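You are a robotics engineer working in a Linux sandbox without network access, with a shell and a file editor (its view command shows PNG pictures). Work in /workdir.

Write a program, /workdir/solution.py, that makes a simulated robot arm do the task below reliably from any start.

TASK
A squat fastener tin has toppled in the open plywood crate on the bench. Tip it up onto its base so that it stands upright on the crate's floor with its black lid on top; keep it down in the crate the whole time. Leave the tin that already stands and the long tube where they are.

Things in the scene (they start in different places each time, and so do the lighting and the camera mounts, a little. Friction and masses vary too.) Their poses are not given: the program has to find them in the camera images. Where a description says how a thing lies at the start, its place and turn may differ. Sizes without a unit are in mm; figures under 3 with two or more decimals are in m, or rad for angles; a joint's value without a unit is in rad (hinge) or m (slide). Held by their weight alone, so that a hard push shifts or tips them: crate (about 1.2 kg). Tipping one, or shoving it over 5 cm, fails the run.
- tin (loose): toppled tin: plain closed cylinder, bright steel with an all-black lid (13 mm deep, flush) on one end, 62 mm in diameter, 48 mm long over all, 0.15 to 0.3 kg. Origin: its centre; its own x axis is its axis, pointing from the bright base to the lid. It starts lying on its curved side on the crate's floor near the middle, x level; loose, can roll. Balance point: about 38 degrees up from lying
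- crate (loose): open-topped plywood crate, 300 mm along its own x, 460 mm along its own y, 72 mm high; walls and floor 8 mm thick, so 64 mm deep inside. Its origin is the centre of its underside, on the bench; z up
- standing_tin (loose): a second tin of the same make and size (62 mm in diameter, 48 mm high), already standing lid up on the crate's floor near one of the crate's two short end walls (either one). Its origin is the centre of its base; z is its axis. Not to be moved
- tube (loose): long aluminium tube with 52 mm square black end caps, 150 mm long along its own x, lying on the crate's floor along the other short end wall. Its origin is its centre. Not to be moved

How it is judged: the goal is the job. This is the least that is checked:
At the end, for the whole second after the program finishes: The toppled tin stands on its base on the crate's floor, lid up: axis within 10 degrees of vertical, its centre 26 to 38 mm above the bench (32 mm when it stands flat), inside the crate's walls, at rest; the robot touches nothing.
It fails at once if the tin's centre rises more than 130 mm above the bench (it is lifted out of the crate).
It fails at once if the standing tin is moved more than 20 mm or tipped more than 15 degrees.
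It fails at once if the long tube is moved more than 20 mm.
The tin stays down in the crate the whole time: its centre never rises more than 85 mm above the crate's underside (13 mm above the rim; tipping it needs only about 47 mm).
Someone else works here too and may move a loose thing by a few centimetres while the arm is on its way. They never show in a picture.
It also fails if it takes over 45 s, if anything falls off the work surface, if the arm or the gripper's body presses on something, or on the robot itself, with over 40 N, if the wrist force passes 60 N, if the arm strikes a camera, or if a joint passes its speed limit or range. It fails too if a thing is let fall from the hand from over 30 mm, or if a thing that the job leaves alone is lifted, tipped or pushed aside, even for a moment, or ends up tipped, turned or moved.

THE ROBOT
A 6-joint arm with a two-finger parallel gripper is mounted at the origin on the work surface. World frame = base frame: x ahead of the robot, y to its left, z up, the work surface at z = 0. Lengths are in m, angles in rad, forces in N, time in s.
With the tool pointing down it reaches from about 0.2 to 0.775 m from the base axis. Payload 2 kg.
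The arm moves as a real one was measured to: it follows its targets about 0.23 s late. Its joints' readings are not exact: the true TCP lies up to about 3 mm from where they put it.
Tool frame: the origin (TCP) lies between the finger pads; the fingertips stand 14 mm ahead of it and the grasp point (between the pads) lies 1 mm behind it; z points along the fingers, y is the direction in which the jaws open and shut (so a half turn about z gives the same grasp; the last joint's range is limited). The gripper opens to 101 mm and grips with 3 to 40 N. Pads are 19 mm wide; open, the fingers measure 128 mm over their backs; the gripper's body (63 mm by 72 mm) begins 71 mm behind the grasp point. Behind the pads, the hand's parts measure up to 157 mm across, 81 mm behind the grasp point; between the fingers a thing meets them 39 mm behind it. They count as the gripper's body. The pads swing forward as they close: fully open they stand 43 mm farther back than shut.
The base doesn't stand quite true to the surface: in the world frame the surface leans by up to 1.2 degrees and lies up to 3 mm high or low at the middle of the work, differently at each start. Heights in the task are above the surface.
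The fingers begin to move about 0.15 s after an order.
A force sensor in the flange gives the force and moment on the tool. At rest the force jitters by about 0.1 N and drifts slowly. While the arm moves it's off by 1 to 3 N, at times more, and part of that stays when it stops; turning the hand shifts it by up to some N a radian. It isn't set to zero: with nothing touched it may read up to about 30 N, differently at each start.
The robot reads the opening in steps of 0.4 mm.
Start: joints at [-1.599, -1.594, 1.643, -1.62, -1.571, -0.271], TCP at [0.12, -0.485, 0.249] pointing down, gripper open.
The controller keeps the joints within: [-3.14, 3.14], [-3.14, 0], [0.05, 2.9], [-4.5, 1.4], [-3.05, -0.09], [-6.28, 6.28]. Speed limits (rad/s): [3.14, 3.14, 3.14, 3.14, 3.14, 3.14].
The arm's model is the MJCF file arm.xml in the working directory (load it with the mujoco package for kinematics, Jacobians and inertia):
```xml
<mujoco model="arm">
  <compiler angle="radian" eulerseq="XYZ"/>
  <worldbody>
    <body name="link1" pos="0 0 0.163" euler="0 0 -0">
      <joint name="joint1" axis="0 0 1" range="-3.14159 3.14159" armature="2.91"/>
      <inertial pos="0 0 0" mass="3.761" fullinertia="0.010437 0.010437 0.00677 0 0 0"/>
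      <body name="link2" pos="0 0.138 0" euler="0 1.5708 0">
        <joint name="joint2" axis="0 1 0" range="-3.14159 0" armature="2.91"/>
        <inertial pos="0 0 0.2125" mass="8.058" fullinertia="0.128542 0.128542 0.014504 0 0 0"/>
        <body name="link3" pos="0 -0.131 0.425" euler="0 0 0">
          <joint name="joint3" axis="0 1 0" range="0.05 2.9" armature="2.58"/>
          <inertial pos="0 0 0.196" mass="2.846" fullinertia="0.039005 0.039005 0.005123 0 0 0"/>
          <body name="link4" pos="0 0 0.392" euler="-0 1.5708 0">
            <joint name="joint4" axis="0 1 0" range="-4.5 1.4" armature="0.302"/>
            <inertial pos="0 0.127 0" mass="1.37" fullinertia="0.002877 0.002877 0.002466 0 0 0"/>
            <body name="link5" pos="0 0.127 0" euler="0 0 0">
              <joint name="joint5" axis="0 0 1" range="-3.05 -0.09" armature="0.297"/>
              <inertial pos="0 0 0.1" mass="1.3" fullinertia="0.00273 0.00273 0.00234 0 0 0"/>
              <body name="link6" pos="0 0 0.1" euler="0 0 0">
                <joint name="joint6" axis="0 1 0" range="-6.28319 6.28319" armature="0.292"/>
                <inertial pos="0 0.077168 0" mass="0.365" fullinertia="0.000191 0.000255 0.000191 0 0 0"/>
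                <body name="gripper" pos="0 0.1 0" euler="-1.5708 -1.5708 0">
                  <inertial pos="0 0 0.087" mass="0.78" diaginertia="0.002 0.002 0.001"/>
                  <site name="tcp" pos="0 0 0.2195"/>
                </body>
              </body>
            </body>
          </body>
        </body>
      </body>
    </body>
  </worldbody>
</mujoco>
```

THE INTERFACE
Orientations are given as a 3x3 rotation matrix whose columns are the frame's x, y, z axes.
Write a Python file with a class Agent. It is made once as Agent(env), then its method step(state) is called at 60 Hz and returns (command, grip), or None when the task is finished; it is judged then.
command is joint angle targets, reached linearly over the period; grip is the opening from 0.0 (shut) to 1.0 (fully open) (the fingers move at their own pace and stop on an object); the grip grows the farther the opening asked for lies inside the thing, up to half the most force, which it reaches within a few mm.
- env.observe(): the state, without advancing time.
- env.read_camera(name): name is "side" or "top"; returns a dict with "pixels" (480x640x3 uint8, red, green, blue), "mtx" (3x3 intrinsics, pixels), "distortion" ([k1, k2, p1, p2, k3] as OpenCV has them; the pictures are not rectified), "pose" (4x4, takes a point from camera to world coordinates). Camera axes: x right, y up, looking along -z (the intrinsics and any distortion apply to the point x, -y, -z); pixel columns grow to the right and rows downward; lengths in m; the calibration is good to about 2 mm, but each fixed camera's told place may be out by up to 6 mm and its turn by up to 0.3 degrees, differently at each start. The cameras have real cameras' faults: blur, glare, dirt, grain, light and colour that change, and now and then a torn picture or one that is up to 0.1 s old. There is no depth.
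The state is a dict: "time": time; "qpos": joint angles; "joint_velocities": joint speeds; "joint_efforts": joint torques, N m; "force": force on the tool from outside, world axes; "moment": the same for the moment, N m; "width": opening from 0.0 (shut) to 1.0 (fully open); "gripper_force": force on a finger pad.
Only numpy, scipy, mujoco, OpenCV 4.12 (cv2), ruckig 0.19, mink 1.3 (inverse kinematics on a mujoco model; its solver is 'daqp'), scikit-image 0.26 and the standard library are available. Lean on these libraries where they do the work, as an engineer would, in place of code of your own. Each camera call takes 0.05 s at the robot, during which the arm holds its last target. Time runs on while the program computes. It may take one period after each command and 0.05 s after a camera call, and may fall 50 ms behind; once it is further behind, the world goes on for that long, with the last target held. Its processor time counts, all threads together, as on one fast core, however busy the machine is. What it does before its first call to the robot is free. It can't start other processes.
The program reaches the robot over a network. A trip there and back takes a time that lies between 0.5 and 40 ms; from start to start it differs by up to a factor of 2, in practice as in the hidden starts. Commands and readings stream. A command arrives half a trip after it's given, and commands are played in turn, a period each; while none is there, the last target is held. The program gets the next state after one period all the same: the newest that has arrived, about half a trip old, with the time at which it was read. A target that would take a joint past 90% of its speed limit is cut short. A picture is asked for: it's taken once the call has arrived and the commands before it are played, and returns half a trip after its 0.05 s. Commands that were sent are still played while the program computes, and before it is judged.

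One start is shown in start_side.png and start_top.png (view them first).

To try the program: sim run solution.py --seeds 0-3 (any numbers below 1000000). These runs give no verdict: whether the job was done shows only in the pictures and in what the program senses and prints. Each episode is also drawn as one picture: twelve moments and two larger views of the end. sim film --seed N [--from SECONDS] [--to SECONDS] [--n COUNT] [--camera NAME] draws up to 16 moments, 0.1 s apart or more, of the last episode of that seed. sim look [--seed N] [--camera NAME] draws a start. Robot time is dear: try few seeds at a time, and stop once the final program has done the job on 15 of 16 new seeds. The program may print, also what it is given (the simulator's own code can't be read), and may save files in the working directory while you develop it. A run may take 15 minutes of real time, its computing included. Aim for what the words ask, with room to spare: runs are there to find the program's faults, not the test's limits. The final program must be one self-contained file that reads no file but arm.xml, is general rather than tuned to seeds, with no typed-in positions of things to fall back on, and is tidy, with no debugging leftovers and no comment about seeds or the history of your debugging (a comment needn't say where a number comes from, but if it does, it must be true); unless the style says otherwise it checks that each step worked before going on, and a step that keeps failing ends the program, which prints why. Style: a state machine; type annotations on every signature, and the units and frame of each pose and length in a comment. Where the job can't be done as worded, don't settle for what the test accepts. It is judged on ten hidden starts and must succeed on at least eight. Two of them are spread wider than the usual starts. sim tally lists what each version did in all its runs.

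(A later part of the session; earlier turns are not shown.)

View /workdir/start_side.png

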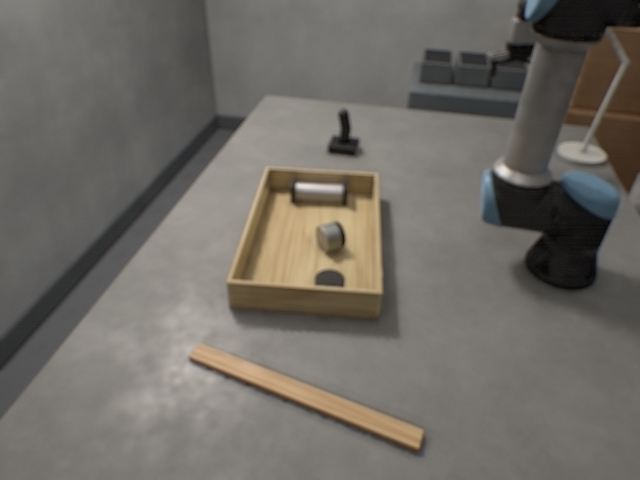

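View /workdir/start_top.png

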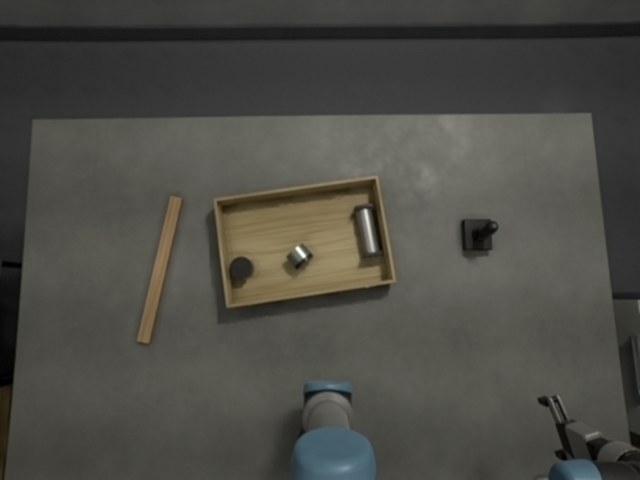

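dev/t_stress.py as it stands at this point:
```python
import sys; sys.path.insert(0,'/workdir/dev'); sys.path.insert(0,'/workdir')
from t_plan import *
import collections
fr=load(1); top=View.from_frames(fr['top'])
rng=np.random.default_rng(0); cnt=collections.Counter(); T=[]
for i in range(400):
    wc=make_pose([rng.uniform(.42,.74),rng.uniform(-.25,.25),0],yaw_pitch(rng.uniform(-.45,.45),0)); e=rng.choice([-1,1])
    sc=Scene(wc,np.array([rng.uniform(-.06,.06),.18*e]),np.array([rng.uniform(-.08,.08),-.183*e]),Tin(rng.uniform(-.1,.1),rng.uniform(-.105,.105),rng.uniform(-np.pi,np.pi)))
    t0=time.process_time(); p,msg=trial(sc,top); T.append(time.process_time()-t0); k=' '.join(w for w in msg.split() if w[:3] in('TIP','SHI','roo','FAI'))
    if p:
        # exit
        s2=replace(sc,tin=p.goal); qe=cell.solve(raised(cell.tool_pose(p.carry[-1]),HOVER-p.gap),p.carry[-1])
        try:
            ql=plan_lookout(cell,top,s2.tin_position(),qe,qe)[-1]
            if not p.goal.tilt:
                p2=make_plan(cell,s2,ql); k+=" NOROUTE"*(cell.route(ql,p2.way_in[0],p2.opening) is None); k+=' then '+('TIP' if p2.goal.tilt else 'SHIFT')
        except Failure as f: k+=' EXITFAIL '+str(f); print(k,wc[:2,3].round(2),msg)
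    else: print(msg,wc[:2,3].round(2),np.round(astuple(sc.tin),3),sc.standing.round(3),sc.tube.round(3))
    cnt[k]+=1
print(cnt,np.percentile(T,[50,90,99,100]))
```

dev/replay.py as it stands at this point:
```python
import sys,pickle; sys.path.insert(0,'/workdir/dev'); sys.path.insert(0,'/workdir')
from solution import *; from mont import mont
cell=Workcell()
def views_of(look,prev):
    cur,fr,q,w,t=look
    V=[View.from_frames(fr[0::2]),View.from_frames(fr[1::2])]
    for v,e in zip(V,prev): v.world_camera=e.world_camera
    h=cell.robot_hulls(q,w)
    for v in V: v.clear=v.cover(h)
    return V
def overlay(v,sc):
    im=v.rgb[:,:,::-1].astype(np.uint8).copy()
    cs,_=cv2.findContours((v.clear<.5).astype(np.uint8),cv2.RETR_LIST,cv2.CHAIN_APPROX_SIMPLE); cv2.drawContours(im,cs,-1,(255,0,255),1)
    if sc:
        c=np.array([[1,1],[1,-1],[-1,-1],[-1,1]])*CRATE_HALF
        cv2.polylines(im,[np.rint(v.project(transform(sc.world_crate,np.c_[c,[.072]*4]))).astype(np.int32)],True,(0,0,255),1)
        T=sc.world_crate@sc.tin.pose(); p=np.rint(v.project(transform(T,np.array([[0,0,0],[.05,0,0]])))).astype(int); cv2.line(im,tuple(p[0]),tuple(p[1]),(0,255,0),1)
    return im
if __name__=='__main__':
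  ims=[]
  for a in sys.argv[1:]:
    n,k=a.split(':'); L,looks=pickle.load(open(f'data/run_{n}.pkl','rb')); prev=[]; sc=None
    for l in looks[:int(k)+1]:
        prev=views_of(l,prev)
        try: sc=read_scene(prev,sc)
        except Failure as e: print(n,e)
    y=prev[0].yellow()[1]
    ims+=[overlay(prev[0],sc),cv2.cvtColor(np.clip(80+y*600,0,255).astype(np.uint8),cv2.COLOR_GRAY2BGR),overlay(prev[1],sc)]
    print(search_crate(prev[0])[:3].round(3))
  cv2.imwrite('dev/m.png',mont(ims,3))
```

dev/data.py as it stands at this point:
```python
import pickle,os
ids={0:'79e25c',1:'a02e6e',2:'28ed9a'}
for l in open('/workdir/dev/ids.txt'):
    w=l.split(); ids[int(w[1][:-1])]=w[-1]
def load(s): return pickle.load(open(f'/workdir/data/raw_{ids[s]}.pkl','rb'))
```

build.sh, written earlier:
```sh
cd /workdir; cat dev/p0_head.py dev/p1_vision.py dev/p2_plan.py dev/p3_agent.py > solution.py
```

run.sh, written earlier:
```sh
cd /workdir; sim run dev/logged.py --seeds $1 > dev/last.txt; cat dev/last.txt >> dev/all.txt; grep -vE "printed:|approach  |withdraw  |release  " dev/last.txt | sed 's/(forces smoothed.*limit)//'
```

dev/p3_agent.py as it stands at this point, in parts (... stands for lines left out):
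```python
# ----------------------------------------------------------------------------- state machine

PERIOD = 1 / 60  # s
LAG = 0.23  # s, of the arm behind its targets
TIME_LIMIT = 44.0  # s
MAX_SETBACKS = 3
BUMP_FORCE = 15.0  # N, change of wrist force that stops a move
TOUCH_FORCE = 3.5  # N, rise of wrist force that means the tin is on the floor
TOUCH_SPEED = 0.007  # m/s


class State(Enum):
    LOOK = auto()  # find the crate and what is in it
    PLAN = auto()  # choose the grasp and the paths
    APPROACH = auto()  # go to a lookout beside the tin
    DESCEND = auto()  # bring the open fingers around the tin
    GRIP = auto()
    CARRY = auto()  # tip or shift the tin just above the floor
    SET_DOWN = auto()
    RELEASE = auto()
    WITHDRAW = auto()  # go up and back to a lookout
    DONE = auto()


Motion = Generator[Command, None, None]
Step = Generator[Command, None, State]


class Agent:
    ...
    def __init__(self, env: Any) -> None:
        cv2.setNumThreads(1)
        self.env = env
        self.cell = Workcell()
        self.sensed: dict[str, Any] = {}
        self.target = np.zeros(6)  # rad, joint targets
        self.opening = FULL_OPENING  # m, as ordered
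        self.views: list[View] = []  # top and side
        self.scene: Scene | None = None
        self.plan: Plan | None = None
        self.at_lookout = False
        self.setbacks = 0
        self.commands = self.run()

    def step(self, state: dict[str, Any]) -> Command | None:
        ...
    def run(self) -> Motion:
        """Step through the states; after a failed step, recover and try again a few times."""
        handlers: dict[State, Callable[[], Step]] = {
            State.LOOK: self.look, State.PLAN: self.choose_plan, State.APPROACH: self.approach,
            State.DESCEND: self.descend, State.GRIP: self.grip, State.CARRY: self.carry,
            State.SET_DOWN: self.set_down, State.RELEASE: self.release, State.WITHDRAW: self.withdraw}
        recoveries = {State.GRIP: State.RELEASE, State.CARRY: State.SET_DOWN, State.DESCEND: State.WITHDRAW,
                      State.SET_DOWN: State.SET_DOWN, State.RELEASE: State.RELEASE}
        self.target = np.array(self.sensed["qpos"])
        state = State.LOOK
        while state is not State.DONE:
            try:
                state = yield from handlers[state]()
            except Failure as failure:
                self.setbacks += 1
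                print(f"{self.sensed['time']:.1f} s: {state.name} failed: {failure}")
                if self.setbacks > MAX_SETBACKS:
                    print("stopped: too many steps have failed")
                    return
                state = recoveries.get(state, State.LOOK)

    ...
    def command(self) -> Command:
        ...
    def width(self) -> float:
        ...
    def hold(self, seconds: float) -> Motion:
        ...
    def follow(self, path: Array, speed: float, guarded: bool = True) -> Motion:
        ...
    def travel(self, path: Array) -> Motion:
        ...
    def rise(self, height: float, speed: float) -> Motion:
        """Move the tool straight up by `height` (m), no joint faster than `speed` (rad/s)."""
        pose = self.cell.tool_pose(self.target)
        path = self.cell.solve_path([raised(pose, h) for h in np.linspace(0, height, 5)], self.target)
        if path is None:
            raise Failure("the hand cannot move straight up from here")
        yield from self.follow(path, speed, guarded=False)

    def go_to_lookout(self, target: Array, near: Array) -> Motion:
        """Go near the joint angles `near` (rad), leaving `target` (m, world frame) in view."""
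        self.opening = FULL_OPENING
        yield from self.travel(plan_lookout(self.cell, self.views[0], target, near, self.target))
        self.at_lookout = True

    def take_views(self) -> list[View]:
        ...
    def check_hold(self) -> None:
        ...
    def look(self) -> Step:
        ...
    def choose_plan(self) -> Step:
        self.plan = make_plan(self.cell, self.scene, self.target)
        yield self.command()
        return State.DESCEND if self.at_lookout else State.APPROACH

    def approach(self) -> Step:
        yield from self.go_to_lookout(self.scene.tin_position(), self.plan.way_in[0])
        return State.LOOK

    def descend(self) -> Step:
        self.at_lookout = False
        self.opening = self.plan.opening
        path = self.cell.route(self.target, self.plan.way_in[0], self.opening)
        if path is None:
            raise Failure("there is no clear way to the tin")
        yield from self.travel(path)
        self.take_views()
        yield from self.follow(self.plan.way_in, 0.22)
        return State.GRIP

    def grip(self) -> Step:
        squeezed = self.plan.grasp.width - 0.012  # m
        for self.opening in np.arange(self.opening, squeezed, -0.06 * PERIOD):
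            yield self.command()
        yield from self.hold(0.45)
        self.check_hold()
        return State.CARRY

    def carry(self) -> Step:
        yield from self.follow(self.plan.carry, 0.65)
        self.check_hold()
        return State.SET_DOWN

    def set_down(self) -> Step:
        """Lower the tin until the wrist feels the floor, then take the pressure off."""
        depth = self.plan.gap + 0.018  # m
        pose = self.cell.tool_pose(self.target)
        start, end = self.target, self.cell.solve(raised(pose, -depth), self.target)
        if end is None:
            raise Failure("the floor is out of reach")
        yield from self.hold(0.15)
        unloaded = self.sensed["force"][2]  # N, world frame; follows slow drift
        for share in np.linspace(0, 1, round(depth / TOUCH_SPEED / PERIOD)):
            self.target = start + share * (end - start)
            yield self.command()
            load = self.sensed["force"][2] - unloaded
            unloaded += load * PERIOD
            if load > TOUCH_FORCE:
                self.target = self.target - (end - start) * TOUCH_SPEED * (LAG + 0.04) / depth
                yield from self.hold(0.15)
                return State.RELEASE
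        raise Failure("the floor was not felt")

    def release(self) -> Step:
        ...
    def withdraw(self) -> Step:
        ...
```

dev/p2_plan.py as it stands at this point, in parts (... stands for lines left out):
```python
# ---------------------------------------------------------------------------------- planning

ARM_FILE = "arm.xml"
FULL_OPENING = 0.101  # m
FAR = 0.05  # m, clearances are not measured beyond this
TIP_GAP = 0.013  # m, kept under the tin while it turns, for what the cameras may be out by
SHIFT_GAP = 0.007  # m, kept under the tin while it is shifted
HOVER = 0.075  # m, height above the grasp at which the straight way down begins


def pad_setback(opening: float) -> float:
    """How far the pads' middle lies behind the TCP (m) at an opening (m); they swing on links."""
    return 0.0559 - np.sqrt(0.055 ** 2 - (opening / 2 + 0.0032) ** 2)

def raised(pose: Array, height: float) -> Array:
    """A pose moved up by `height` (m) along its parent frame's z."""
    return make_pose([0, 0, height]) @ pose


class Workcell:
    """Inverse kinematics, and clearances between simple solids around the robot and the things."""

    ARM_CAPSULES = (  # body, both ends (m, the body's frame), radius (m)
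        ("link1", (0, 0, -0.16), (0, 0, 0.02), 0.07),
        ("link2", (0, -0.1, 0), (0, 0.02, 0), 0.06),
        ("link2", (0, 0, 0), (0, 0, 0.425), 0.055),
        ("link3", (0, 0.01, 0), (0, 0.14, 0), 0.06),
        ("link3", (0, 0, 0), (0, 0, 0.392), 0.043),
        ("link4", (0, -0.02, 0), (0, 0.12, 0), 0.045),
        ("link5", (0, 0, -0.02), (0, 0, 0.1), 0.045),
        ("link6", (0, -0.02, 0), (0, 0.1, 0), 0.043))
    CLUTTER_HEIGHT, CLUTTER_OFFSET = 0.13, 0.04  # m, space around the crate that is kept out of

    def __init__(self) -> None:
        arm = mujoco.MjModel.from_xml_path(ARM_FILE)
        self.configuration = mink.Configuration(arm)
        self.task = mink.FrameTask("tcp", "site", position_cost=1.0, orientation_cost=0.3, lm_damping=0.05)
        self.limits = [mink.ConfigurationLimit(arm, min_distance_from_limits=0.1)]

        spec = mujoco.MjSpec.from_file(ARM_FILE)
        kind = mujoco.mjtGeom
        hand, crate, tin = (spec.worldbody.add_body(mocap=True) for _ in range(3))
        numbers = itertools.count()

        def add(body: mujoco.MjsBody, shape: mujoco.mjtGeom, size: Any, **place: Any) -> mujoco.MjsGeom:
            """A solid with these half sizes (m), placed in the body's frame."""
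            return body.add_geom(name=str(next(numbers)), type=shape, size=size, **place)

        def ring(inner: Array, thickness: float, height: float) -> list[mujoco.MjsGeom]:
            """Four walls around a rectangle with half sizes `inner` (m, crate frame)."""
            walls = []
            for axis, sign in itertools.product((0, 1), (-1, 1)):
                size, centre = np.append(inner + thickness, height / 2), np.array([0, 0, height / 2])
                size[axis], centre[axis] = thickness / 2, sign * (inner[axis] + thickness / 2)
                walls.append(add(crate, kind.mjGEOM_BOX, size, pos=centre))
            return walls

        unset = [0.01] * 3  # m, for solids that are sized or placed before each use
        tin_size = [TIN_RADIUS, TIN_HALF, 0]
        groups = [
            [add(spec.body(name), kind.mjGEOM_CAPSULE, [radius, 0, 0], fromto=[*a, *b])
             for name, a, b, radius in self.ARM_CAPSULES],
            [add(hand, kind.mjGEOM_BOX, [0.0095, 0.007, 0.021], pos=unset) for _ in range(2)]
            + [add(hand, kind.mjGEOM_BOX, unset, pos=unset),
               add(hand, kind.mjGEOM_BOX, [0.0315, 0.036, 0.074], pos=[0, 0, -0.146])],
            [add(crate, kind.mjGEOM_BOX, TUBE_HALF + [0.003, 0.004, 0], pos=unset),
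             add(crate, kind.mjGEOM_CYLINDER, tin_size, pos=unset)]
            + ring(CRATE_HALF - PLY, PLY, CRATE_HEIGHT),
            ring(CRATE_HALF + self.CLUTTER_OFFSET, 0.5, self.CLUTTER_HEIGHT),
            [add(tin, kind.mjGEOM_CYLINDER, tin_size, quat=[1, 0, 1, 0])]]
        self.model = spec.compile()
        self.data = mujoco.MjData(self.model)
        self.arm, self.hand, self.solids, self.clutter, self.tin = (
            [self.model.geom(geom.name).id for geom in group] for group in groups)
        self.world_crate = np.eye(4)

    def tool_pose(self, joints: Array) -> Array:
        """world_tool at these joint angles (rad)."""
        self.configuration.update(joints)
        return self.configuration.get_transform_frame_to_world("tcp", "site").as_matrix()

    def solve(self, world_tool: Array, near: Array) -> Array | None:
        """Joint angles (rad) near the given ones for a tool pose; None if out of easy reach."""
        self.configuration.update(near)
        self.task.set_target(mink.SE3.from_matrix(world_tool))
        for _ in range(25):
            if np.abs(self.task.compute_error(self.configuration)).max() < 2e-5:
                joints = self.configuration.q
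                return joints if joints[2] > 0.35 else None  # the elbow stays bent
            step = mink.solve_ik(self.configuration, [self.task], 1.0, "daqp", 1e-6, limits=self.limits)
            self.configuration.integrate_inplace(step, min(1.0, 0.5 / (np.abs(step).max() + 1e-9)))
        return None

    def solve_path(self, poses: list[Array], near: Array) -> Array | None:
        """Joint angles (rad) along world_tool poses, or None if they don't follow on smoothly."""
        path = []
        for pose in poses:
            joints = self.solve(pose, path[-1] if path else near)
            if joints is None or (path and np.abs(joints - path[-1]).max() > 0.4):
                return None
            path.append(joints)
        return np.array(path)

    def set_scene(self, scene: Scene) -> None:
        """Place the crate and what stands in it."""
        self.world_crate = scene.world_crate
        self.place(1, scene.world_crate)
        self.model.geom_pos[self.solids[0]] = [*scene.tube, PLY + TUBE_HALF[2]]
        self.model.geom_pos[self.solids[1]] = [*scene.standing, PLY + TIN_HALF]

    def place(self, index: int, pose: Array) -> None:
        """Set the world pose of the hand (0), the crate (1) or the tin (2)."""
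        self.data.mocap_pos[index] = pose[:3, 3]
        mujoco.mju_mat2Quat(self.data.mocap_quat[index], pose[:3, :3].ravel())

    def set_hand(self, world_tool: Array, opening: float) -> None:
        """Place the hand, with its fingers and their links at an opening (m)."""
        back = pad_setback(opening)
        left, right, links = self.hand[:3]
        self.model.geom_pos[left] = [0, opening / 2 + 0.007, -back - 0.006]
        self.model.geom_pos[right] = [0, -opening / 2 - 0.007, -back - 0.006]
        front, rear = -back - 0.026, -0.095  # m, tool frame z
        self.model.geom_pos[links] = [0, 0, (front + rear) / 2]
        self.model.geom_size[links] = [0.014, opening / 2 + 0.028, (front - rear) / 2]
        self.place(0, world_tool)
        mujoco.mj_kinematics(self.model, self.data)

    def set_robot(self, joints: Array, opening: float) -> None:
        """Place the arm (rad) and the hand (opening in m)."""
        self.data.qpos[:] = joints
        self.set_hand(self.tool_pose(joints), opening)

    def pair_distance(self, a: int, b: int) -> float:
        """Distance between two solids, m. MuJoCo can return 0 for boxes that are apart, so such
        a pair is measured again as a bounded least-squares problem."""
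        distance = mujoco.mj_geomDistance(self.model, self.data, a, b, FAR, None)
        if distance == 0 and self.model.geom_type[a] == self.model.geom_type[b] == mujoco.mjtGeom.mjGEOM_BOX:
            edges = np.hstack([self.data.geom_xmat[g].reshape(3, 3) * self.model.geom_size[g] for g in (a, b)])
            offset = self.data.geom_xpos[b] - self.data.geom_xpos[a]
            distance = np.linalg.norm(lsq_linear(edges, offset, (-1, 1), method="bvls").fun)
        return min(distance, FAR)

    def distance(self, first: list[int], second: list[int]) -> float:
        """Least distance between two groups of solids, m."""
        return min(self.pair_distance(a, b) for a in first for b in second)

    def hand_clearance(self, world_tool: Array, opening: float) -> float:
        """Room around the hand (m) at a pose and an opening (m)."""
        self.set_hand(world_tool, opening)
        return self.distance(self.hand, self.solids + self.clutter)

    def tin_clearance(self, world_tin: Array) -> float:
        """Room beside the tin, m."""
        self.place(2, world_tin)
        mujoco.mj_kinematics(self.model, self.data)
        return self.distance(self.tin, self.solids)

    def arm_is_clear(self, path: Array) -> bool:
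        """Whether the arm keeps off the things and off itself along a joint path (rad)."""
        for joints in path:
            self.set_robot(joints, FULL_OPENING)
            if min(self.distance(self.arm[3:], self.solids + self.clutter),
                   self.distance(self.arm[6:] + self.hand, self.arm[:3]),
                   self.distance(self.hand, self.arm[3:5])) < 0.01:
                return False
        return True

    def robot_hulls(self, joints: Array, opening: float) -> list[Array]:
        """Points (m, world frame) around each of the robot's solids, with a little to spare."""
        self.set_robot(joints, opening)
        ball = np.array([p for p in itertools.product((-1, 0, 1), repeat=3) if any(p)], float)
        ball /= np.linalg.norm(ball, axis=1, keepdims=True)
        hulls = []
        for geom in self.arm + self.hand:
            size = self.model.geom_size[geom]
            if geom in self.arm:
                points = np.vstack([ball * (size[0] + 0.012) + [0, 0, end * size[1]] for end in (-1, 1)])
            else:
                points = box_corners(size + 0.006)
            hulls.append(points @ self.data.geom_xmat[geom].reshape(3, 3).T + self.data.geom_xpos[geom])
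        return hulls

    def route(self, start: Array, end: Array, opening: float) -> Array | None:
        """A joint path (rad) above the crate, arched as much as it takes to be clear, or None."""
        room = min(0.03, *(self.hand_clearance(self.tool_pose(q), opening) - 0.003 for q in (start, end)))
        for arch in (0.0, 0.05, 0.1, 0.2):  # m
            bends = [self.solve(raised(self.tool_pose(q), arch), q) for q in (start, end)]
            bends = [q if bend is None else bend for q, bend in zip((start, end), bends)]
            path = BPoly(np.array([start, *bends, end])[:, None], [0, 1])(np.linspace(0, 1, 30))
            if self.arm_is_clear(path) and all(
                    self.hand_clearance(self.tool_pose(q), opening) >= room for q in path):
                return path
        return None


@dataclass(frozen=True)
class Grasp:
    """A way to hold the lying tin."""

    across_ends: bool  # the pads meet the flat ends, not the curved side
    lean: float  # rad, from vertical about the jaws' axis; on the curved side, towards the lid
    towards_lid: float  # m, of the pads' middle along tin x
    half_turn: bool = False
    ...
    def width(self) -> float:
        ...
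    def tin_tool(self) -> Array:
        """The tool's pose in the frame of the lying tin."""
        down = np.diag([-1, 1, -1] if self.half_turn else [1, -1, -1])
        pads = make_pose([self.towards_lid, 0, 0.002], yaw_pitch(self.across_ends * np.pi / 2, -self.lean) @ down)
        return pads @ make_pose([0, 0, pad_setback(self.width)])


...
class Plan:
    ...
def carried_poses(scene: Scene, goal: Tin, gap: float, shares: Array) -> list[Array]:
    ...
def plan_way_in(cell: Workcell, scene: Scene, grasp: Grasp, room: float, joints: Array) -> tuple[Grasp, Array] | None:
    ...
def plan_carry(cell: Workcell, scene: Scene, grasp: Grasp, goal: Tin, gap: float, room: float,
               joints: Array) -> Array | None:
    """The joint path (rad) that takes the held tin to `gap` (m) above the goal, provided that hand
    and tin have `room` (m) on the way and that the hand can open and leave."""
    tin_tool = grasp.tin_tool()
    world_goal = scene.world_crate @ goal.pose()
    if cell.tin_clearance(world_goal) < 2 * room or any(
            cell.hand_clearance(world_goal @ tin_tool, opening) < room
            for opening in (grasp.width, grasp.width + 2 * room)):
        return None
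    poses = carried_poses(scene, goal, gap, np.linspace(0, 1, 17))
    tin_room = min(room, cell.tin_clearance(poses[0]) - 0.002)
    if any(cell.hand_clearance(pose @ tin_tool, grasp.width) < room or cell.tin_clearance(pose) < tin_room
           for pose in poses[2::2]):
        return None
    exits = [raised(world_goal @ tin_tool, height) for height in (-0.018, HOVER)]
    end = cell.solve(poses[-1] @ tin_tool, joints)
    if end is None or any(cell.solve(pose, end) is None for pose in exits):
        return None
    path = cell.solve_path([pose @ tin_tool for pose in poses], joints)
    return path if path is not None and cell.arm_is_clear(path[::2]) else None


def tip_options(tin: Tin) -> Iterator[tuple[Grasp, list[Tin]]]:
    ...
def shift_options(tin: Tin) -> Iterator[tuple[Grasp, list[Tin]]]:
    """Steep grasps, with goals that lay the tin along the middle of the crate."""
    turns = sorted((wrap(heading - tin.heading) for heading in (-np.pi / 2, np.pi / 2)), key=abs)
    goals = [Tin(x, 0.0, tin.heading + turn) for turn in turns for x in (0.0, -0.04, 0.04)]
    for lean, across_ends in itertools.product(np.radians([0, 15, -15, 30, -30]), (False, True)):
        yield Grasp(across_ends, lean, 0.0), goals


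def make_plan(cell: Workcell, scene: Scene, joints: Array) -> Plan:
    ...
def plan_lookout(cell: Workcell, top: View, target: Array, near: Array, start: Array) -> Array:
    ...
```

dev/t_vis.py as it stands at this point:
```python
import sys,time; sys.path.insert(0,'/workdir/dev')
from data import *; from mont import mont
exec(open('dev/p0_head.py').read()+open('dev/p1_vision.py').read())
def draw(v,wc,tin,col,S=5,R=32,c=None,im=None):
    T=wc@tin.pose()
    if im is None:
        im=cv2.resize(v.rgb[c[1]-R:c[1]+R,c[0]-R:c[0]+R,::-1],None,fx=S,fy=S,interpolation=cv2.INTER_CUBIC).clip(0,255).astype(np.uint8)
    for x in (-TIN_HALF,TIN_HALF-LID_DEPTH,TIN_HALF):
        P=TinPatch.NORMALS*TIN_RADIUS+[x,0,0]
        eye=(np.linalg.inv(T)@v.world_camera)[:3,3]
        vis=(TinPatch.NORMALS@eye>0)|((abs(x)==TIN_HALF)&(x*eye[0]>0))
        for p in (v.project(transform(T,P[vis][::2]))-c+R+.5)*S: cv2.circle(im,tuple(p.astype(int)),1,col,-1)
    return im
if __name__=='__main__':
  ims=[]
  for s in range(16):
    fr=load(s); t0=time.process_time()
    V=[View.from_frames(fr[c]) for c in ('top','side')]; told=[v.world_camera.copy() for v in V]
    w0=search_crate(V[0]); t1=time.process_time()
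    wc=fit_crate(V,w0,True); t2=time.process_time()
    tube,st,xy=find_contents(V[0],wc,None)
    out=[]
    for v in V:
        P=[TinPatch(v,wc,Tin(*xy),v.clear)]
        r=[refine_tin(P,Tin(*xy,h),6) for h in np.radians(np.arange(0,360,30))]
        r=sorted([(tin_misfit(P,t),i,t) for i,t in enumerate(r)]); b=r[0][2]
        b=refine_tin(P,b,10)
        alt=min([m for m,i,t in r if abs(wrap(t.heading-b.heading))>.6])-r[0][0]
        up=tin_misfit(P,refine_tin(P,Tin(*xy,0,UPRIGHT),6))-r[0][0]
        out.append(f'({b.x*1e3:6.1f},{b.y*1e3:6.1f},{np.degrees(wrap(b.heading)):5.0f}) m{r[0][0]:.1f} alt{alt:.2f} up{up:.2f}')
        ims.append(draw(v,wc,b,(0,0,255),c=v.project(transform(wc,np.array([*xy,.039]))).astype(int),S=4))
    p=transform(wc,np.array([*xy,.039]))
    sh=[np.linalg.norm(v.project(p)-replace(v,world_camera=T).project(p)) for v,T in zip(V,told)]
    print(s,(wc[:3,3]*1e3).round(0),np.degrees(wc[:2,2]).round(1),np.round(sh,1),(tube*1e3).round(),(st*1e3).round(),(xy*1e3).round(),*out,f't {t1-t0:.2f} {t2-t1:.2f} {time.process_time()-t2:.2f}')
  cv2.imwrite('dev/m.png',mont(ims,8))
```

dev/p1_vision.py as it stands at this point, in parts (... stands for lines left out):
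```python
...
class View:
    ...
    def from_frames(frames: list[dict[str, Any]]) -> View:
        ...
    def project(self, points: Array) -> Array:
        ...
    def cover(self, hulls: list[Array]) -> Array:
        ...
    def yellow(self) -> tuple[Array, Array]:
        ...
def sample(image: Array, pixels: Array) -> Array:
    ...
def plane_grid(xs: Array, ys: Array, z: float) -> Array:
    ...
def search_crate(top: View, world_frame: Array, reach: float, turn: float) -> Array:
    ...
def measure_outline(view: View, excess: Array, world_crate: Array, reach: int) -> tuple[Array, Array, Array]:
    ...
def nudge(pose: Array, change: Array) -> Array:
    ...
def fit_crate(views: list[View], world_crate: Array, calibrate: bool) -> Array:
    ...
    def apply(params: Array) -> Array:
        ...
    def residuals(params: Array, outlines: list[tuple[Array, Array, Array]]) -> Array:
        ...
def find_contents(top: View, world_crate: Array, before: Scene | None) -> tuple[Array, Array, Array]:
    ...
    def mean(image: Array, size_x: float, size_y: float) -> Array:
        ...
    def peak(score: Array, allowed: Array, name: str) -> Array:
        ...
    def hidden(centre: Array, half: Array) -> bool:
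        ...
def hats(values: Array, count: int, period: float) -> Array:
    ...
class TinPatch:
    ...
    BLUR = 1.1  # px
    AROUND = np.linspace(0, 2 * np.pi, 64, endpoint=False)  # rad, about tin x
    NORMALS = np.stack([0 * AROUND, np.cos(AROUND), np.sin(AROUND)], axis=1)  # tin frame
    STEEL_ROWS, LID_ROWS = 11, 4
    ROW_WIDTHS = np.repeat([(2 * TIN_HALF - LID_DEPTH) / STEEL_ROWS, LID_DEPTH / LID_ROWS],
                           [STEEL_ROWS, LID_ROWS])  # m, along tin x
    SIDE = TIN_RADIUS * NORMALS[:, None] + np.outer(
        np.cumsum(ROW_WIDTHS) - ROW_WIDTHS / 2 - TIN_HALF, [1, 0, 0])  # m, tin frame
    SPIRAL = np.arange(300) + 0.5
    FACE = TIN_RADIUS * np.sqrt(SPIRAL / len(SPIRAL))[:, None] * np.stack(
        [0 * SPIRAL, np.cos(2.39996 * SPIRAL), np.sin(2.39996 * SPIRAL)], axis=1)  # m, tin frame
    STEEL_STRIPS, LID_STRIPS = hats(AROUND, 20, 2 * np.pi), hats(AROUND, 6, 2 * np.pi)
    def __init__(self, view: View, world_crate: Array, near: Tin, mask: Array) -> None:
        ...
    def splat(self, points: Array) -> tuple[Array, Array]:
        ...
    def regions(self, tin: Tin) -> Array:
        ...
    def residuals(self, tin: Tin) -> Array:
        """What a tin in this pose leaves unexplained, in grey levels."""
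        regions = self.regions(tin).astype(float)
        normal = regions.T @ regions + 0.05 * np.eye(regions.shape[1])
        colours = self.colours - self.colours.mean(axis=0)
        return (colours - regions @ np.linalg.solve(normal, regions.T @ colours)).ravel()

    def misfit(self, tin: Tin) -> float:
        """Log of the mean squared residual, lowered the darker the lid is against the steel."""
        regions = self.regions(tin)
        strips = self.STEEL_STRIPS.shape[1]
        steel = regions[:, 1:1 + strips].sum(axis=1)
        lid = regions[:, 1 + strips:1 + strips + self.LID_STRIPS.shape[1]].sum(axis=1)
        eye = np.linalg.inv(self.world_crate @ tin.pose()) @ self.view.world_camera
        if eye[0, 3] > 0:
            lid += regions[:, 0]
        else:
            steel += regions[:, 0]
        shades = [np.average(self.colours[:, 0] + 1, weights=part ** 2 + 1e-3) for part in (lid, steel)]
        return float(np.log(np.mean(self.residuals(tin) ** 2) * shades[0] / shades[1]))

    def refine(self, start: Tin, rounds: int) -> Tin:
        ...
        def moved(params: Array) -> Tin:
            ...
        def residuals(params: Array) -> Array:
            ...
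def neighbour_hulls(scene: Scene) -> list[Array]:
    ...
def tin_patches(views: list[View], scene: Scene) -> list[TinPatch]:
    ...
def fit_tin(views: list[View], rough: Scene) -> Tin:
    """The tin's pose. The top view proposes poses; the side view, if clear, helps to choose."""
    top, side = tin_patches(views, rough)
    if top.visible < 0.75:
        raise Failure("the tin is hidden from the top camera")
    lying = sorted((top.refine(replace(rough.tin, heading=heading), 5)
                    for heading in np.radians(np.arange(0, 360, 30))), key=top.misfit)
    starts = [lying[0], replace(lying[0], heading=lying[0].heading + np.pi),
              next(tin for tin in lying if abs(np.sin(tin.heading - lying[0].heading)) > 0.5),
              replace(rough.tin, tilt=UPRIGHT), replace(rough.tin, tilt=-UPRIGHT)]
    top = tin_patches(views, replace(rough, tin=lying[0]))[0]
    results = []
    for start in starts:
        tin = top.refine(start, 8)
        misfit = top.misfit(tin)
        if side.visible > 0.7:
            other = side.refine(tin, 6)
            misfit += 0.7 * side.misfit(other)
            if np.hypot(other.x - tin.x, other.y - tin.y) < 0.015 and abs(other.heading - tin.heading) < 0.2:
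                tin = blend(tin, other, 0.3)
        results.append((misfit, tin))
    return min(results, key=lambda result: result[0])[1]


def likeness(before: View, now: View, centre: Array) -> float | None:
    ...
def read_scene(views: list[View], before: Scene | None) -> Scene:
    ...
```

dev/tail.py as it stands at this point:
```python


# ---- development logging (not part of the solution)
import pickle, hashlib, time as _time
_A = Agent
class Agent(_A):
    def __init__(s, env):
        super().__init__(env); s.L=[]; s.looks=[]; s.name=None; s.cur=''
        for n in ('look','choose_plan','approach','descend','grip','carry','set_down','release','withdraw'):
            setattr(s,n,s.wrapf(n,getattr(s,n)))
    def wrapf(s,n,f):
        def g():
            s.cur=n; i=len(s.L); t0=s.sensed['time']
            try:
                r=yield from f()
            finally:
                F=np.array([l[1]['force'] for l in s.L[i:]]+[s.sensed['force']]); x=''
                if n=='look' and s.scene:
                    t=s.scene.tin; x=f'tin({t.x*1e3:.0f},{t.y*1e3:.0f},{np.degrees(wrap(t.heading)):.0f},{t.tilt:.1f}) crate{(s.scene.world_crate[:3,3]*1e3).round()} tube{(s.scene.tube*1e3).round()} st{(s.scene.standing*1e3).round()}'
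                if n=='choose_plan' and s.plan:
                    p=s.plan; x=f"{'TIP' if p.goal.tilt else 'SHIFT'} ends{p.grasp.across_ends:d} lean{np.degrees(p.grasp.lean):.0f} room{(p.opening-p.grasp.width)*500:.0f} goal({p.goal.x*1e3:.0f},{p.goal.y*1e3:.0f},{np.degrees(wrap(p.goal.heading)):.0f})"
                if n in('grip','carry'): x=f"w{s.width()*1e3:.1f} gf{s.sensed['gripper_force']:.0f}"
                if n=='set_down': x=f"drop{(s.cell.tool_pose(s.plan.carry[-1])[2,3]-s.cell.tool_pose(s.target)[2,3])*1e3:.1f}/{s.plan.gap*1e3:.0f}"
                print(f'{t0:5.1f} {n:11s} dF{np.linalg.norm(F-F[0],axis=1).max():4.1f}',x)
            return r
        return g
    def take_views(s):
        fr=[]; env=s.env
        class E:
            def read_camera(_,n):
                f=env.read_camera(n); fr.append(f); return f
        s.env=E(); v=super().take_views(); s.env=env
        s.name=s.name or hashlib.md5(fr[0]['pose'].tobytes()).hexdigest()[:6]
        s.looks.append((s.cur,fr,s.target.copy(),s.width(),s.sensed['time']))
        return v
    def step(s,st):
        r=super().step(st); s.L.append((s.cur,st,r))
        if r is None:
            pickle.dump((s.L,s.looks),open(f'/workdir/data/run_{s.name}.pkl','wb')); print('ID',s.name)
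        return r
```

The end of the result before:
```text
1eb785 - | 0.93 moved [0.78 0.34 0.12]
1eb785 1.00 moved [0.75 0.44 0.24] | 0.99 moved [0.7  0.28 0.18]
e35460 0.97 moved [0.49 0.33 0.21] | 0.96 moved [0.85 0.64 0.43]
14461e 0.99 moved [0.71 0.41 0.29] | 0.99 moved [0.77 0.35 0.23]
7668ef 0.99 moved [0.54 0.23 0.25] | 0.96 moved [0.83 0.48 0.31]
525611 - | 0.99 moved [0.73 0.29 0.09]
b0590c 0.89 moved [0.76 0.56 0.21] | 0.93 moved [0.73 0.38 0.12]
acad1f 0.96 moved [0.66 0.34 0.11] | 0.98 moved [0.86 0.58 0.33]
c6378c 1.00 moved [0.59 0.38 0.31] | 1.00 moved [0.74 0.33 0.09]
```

```bash
cd /workdir; python - <<'E'
s=open('dev/p3_agent.py').read()
def rep(a,b):
    global s
    assert s.count(a)==1,(a,s.count(a)); s=s.replace(a,b)
rep("TIME_LIMIT = 44.0","TIME_LIMIT = 43.0")
rep("TOUCH_SPEED = 0.007  # m/s\n","TOUCH_SPEED = 0.007  # m/s\nSAME_PICTURE = 0.72  # least likeness of two pictures of a tin that has not moved\n")
rep("    DESCEND = auto()","    ALIGN = auto()  # go straight above the grasp\n    CHECK = auto()  # make sure that the tin is still there\n    DESCEND = auto()")
rep("    DONE = auto()\n","""    STEP_BACK = auto()  # return to the start, out of the cameras' way
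    DONE = auto()


RECOVERY = {  # where to go on when a state fails
    State.LOOK: State.STEP_BACK, State.PLAN: State.LOOK, State.APPROACH: State.STEP_BACK,
    State.ALIGN: State.STEP_BACK, State.CHECK: State.APPROACH, State.DESCEND: State.WITHDRAW,
    State.GRIP: State.RELEASE, State.CARRY: State.SET_DOWN, State.SET_DOWN: State.RELEASE,
    State.RELEASE: State.RELEASE, State.WITHDRAW: State.STEP_BACK, State.STEP_BACK: State.LOOK}
""")
rep(s[s.index("            State.DESCEND: self.descend"):s.index("        state = State.LOOK\n")],'''            State.ALIGN: self.align, State.CHECK: self.check, State.DESCEND: self.descend,
            State.GRIP: self.grip, State.CARRY: self.carry, State.SET_DOWN: self.set_down,
            State.RELEASE: self.release, State.WITHDRAW: self.withdraw, State.STEP_BACK: self.step_back}
        self.target = self.home = np.array(self.sensed["qpos"])
''')
rep("recoveries.get(state, State.LOOK)","RECOVERY[state]")
rep("        self.opening = FULL_OPENING  # m, as ordered\n","        self.home = np.zeros(6)  # rad, the joints at the start\n        self.opening = FULL_OPENING  # m, as ordered\n")
rep("        self.setbacks = 0\n","        self.doubted: Array | None = None  # m, world frame: where the tin last failed CHECK\n        self.setbacks = 0\n")
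rep("State.DESCEND if self.at_lookout","State.ALIGN if self.at_lookout")
rep(s[s.index("    def descend("):s.index("    def grip(")],'''    def align(self) -> Step:
        self.opening = self.plan.opening
        yield from self.go_to(self.plan.way_in[0])
        return State.CHECK

    def check(self) -> Step:
        """Compare with the last look, unless that look has just cleared a doubt about this place."""
        yield self.command()
        position = self.scene.tin_position()
        if self.doubted is None or np.linalg.norm(position - self.doubted) > 0.008:
            scores = [likeness(before, now, position) for before, now in zip(self.views, self.take_views())]
            if any(score is not None and score < SAME_PICTURE for score in scores):
                self.doubted = position
                raise Failure("the tin seems to have been moved")
        return State.DESCEND

    def descend(self) -> Step:
        yield from self.follow(self.plan.way_in, 0.22)
        return State.GRIP

''')
rep("    def go_to_lookout(",'''    def go_to(self, joints: Array) -> Motion:
        """Go over the crate to these joint angles, rad."""
        self.at_lookout = False
        path = self.cell.route(self.target, joints, self.opening)
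        if path is None:
            raise Failure("there is no clear way over the crate")
        yield from self.travel(path)

    def go_to_lookout(''')
rep("        depth = self.plan.gap + 0.018  # m\n","        self.check_hold()\n        depth = self.plan.gap + OVERTRAVEL  # m\n")
rep("""0.65)
        self.check_hold()
""","0.65)\n")
s+='''
    def step_back(self) -> Step:
        if self.scene and not np.allclose(self.target, self.home):
            yield from self.go_to(self.home)
        yield from self.hold(0.2)
        return State.LOOK
'''
open('dev/p3_agent.py','w').write(s)

s=open('dev/p2_plan.py').read()
rep("TIP_GAP = 0.013","TIP_GAP = 0.014")
rep("HOVER = 0.075","OVERTRAVEL = 0.018  # m, how far below its expected height the floor is searched for\nHOVER = 0.075")
rep("(-0.018, HOVER)","(-OVERTRAVEL, HOVER)")
rep("    towards_lid: float  # m, of the pads' middle along tin x\n","    offset: float  # m, of the pads' middle from the tin's centre, level, the way `lean` counts\n")
rep('''        pads = make_pose([self.towards_lid, 0, 0.002], yaw_pitch(self.across_ends * np.pi / 2, -self.lean) @ down)
''','''        yaw = self.across_ends * np.pi / 2
        pads = make_pose(yaw_pitch(yaw, 0) @ [self.offset, 0, 0.002], yaw_pitch(yaw, -self.lean) @ down)
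''')
rep('''    for lean, across_ends in itertools.product(np.radians([0, 15, -15, 30, -30]), (False, True)):
        yield Grasp(across_ends, lean, 0.0), goals''','''    for offset, lean, across_ends in itertools.product(
            (0.0, 0.012, -0.012), np.radians([0, 15, -15, 30, -30]), (False, True)):
        yield Grasp(across_ends, lean, offset), goals''')
open('dev/p2_plan.py','w').write(s)

s=open('dev/p1_vision.py').read()
rep("    def misfit(",'''    def unexplained(self, tin: Tin) -> float:
        """The squared residual with a tin in this pose, as a share of that with bare floor."""
        floor = self.colours - self.sectors @ np.linalg.lstsq(self.sectors, self.colours, rcond=None)[0]
        return float(np.sum(self.residuals(tin) ** 2) / np.sum(floor ** 2))

    def misfit(''')
rep('''        misfit = top.misfit(tin)
''','''        misfit, unexplained = top.misfit(tin), top.unexplained(tin)
''')
rep('''        results.append((misfit, tin))
    return min(results, key=lambda result: result[0])[1]
''','''        results.append((misfit, unexplained, tin))
    _, unexplained, tin = min(results, key=lambda result: result[0])
    if unexplained > 0.4:
        raise Failure("nothing in the crate looks like the toppled tin")
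    return tin
''')
open('dev/p1_vision.py','w').write(s)
E
sed -i "s/'approach','descend'/'approach','align','check','step_back','descend'/" dev/tail.py; sed -i 's/approach  |/approach  |align  |/' dev/run.sh
sh dev/build.sh; OPENBLAS_NUM_THREADS=1 python dev/t_stress.py
mkdir -p data/looks; for s in $(seq 1000 1063); do f=$(sim look --seed $s --camera top | awk '{print $2}'); mv $f data/looks/$s.png; done; ls data/looks | wc -l
```

```bash
cd /workdir; cat > dev/t_looks.py <<'E'
from replay import *
from data import load
import glob, solution as S
def draw(v,wc,tin,c,S=4,R=26):
    T=wc@tin.pose()
    im=cv2.resize(v.rgb[c[1]-R:c[1]+R,c[0]-R:c[0]+R,::-1],None,fx=S,fy=S,interpolation=cv2.INTER_CUBIC).clip(0,255).astype(np.uint8)
    p=((v.project(transform(T,np.array([[.028,0,0],[.05,0,0]])))-c+R+.5)*S).astype(int); cv2.line(im,tuple(p[0]),tuple(p[1]),(0,0,255),2)
    for p in (v.project(transform(T,box_corners([.024,.031,0])))-c+R+.5)*S: cv2.circle(im,tuple(p.astype(int)),2,(0,255,0),-1)
    return im
F=[load(s)['top'][0] for s in range(16)]; f0=dict(F[0]); P=np.mean([f['pose'] for f in F],0); P[:3,:3]=Rotation.from_matrix(P[:3,:3]).as_matrix(); f0['pose']=P
ims=[]
for f in sorted(glob.glob('data/looks/*.png')):
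    fr=dict(f0,pixels=cv2.imread(f)[:,:,::-1].copy()); V=[View.from_frames([fr]*3) for _ in range(2)]; V[1].clear*=1
    try:
        wc=search_crate(V[0],make_pose([.5,0,0]),.45,np.pi/2); wc=fit_crate(V,wc,True); tube,st,c=find_contents(V[0],wc,None)
        r=Scene(wc,tube,st,Tin(*c)); V[1].clear[::2]=0
        t=fit_tin(V,r); p=tin_patches(V,replace(r,tin=t))[0]
        fl=p.misfit(p.refine(replace(t,heading=t.heading+np.pi),8))-p.misfit(t)
        print(f[-8:-4],(wc[:2,3]*1e3).round(),f'{np.degrees(np.arctan2(wc[1,0],wc[0,0])):.0f}',(tube*1e3).round(),(st*1e3).round(),f'({t.x*1e3:.0f},{t.y*1e3:.0f},{t.tilt:.1f}) u{p.unexplained(t):.2f} flip{fl:.2f}')
        ims.append(draw(V[0],wc,t,V[0].project(transform(wc,np.array([*c,.04]))).astype(int)))
    except Failure as e: print(f,e); ims.append(cv2.resize(cv2.imread(f),(208,208)))
cv2.imwrite('dev/m.png',mont(ims,8))
E
OPENBLAS_NUM_THREADS=1 python dev/t_looks.py
```

View /workdir/dev/m.png

```text
FAIL the hand has no room to take the tin t 0.02 [0.66 0.23] [-0.093  0.099  0.39   0.   ] [-0.026 -0.183] [-0.033  0.18 ]
FAIL the hand has no room to take the tin t 0.02 [0.59 0.11] [-0.093 -0.095 -0.324  0.   ] [-0.067  0.183] [-0.04 -0.18]
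Counter({'TIP room20': 204, 'SHIFT room15 then TIP': 132, 'TIP room15': 27, 'TIP room12': 18, 'SHIFT room10 then TIP': 14, 'SHIFT room5 then TIP': 3, 'FAIL room': 2}) [0.03889619 0.06316057 0.1106413  0.13322125]
64
```

```text
1000 [683.  67.] -8 [-37. 180.] [   2. -177.] (-36,-12,0.0) u0.06 flip1.27
1001 [557.  44.] 9 [ -58. -186.] [ 26. 183.] (-40,-27,0.0) u0.06 flip0.43
1002 [ 476. -109.] -4 [  56. -180.] [-16. 186.] (48,-11,0.0) u0.07 flip0.63
1003 [646. -30.] -2 [ -55. -174.] [ 11. 183.] (15,-92,0.0) u0.05 flip1.92
1004 [474.  18.] -1 [-49. 180.] [ -37. -180.] (16,-4,0.0) u0.10 flip0.62
1005 [651.  94.] 6 [  38. -186.] [ 14. 186.] (-14,4,0.0) u0.07 flip1.56
1006 [480. 141.] -8 [-46. 180.] [  29. -186.] (33,-40,0.0) u0.09 flip0.75
1007 [541. -30.] -8 [ 47. 186.] [ -25. -183.] (59,72,0.0) u0.08 flip1.16
1008 [510.  30.] 13 [ -37. -180.] [-10. 186.] (37,-38,0.0) u0.09 flip0.05
1009 [561.  14.] 8 [  23. -180.] [ 47. 186.] (-61,-37,0.0) u0.06 flip1.12
1010 [466.   2.] 13 [-49. 186.] [ -67. -183.] (25,97,0.0) u0.05 flip1.38
1011 [598. -54.] -12 [ -4. 180.] [  74. -183.] (69,-3,0.0) u0.07 flip0.91
1012 [476.  19.] 10 [-16. 180.] [  77. -180.] (-53,61,0.0) u0.07 flip1.80
1013 [583. -55.] -2 [  44. -180.] [ 47. 186.] (2,28,0.0) u0.09 flip1.39
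1014 [520.   3.] 15 [  14. -180.] [-19. 183.] (39,-43,0.0) u0.14 flip0.97
1015 [634.  54.] -12 [ -34. -183.] [ 44. 183.] (27,15,0.0) u0.06 flip1.43
1016 [497. -86.] 3 [ 29. 183.] [  29. -180.] (-30,43,0.0) u0.07 flip1.07
1017 [585.  60.] 4 [ 26. 177.] [ -31. -183.] (70,63,0.0) u0.06 flip1.91
1018 [ 481. -118.] 8 [  -4. -177.] [-40. 183.] (15,26,0.0) u0.06 flip0.67
1019 [657. -80.] 11 [-22. 180.] [  -4. -186.] (-75,46,0.0) u0.09 flip1.13
1020 [636.  -7.] 5 [-49. 183.] [  29. -183.] (48,1,0.0) u0.07 flip1.31
1021 [ 493. -172.] -9 [ -7. 186.] [ -13. -180.] (-34,-79,0.0) u0.06 flip1.28
1022 [565.  61.] 6 [ -55. -171.] [ 41. 195.] (10,-75,0.0) u0.06 flip1.49
1023 [532. 160.] 6 [-22. 177.] [  29. -180.] (-31,-80,0.0) u0.07 flip1.80
1024 [ 538. -123.] 12 [  29. -180.] [ 47. 180.] (67,44,0.0) u0.11 flip0.88
1025 [552. 113.] -7 [ -4. 180.] [  14. -180.] (-33,-58,0.0) u0.05 flip1.29
1026 [540.  -1.] -14 [  29. -183.] [ 41. 177.] (55,-64,0.0) u0.09 flip1.43
1027 [702. -47.] -7 [ 29. 186.] [  38. -180.] (-27,53,0.0) u0.08 flip0.80
1028 [563.  79.] -9 [  23. -183.] [-37. 183.] (15,45,0.0) u0.05 flip1.42
1029 [481. 119.] -7 [  53. -189.] [-34. 186.] (43,36,0.0) u0.13 flip0.44
1030 [544.  68.] 12 [ 14. 180.] [  74. -180.] (-5,57,0.0) u0.08 flip1.06
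1031 [518. 102.] 7 [-22. 183.] [  56. -186.] (14,-71,0.0) u0.06 flip1.49
1032 [505.  -4.] 5 [-58. 171.] [  32. -189.] (-77,93,0.0) u0.09 flip1.80
1033 [552. 152.] 5 [-37. 177.] [ -16. -186.] (44,69,0.0) u0.04 flip1.85
1034 [594. -10.] 14 [  -1. -177.] [-22. 186.] (3,84,0.0) u0.07 flip0.80
1035 [635.  56.] 14 [  35. -183.] [-25. 186.] (52,-90,0.0) u0.04 flip1.89
1036 [619.  73.] -13 [  26. -180.] [ 17. 189.] (36,12,0.0) u0.06 flip1.32
1037 [629.  38.] -3 [ 38. 183.] [ -31. -186.] (-45,40,0.0) u0.06 flip1.43
1038 [622. -91.] -3 [  59. -183.] [-40. 186.] (-51,22,0.0) u0.06 flip1.59
1039 [681. -64.] 8 [  38. -174.] [-37. 183.] (-70,46,0.0) u0.09 flip1.57
1040 [610. -85.] 5 [   2. -180.] [ 35. 183.] (-68,-48,0.0) u0.10 flip0.97
1041 [611. 102.] -2 [  56. -180.] [-31. 183.] (1,-73,0.0) u0.06 flip1.22
1042 [670.  28.] 6 [ 38. 174.] [ -43. -183.] (35,-65,0.0) u0.04 flip1.55
1043 [ 472. -124.] 10 [ -1. 177.] [ -19. -180.] (19,-25,0.0) u0.08 flip1.03
1044 [473. -54.] 13 [  8. 183.] [  23. -183.] (84,-46,0.0) u0.08 flip1.15
1045 [578. -86.] 3 [-52. 183.] [ -64. -180.] (5,39,0.0) u0.05 flip1.61
1046 [492. 121.] -2 [-16. 177.] [  26. -183.] (70,10,0.0) u0.06 flip1.37
1047 [565.  37.] 4 [  62. -180.] [ 38. 177.] (-9,-60,0.0) u0.08 flip0.81
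1048 [ 520. -105.] -7 [ -19. -183.] [ 38. 186.] (8,-41,0.0) u0.05 flip1.56
1049 [575. -13.] 8 [  44. -183.] [ 29. 183.] (-54,116,0.0) u0.07 flip1.83
1050 [491.  49.] -12 [ -40. -180.] [-16. 183.] (-59,71,0.0) u0.07 flip1.20
1051 [647.   0.] -10 [  56. -186.] [-49. 186.] (52,98,0.0) u0.07 flip1.49
1052 [612. -98.] 13 [-25. 183.] [ -55. -180.] (41,-44,0.0) u0.05 flip1.75
1053 [714.  -3.] -10 [  5. 183.] [  62. -183.] (17,20,0.0) u0.06 flip1.70
1054 [609.  -2.] 8 [ 53. 183.] [ -31. -183.] (4,38,0.0) u0.10 flip0.44
1055 [ 596. -143.] -4 [ 23. 186.] [ -13. -186.] (-59,-89,0.0) u0.07 flip1.38
1056 [ 502. -125.] 2 [-28. 180.] [  11. -180.] (-23,-64,0.0) u0.05 flip1.95
1057 [ 619. -134.] 6 [  32. -180.] [ 38. 183.] (-47,-46,0.0) u0.06 flip0.81
1058 [450. -67.] 9 [ 41. 174.] [ -79. -180.] (43,-60,0.0) u0.08 flip1.04
1059 [573.  65.] -3 [-25. 180.] [  -4. -180.] (64,-12,0.0) u0.09 flip1.43
1060 [ 618. -138.] -1 [ 17. 180.] [   5. -177.] (-32,-86,0.0) u0.04 flip1.79
1061 [519. 128.] -8 [ -70. -186.] [ -1. 189.] (-71,53,0.0) u0.07 flip0.70
1062 [ 637. -139.] -5 [  41. -174.] [-28. 180.] (-21,-66,0.0) u0.06 flip1.18
1063 [615. 130.] 13 [  53. -177.] [ 17. 183.] (8,-79,0.0) u0.05 flip1.66
```

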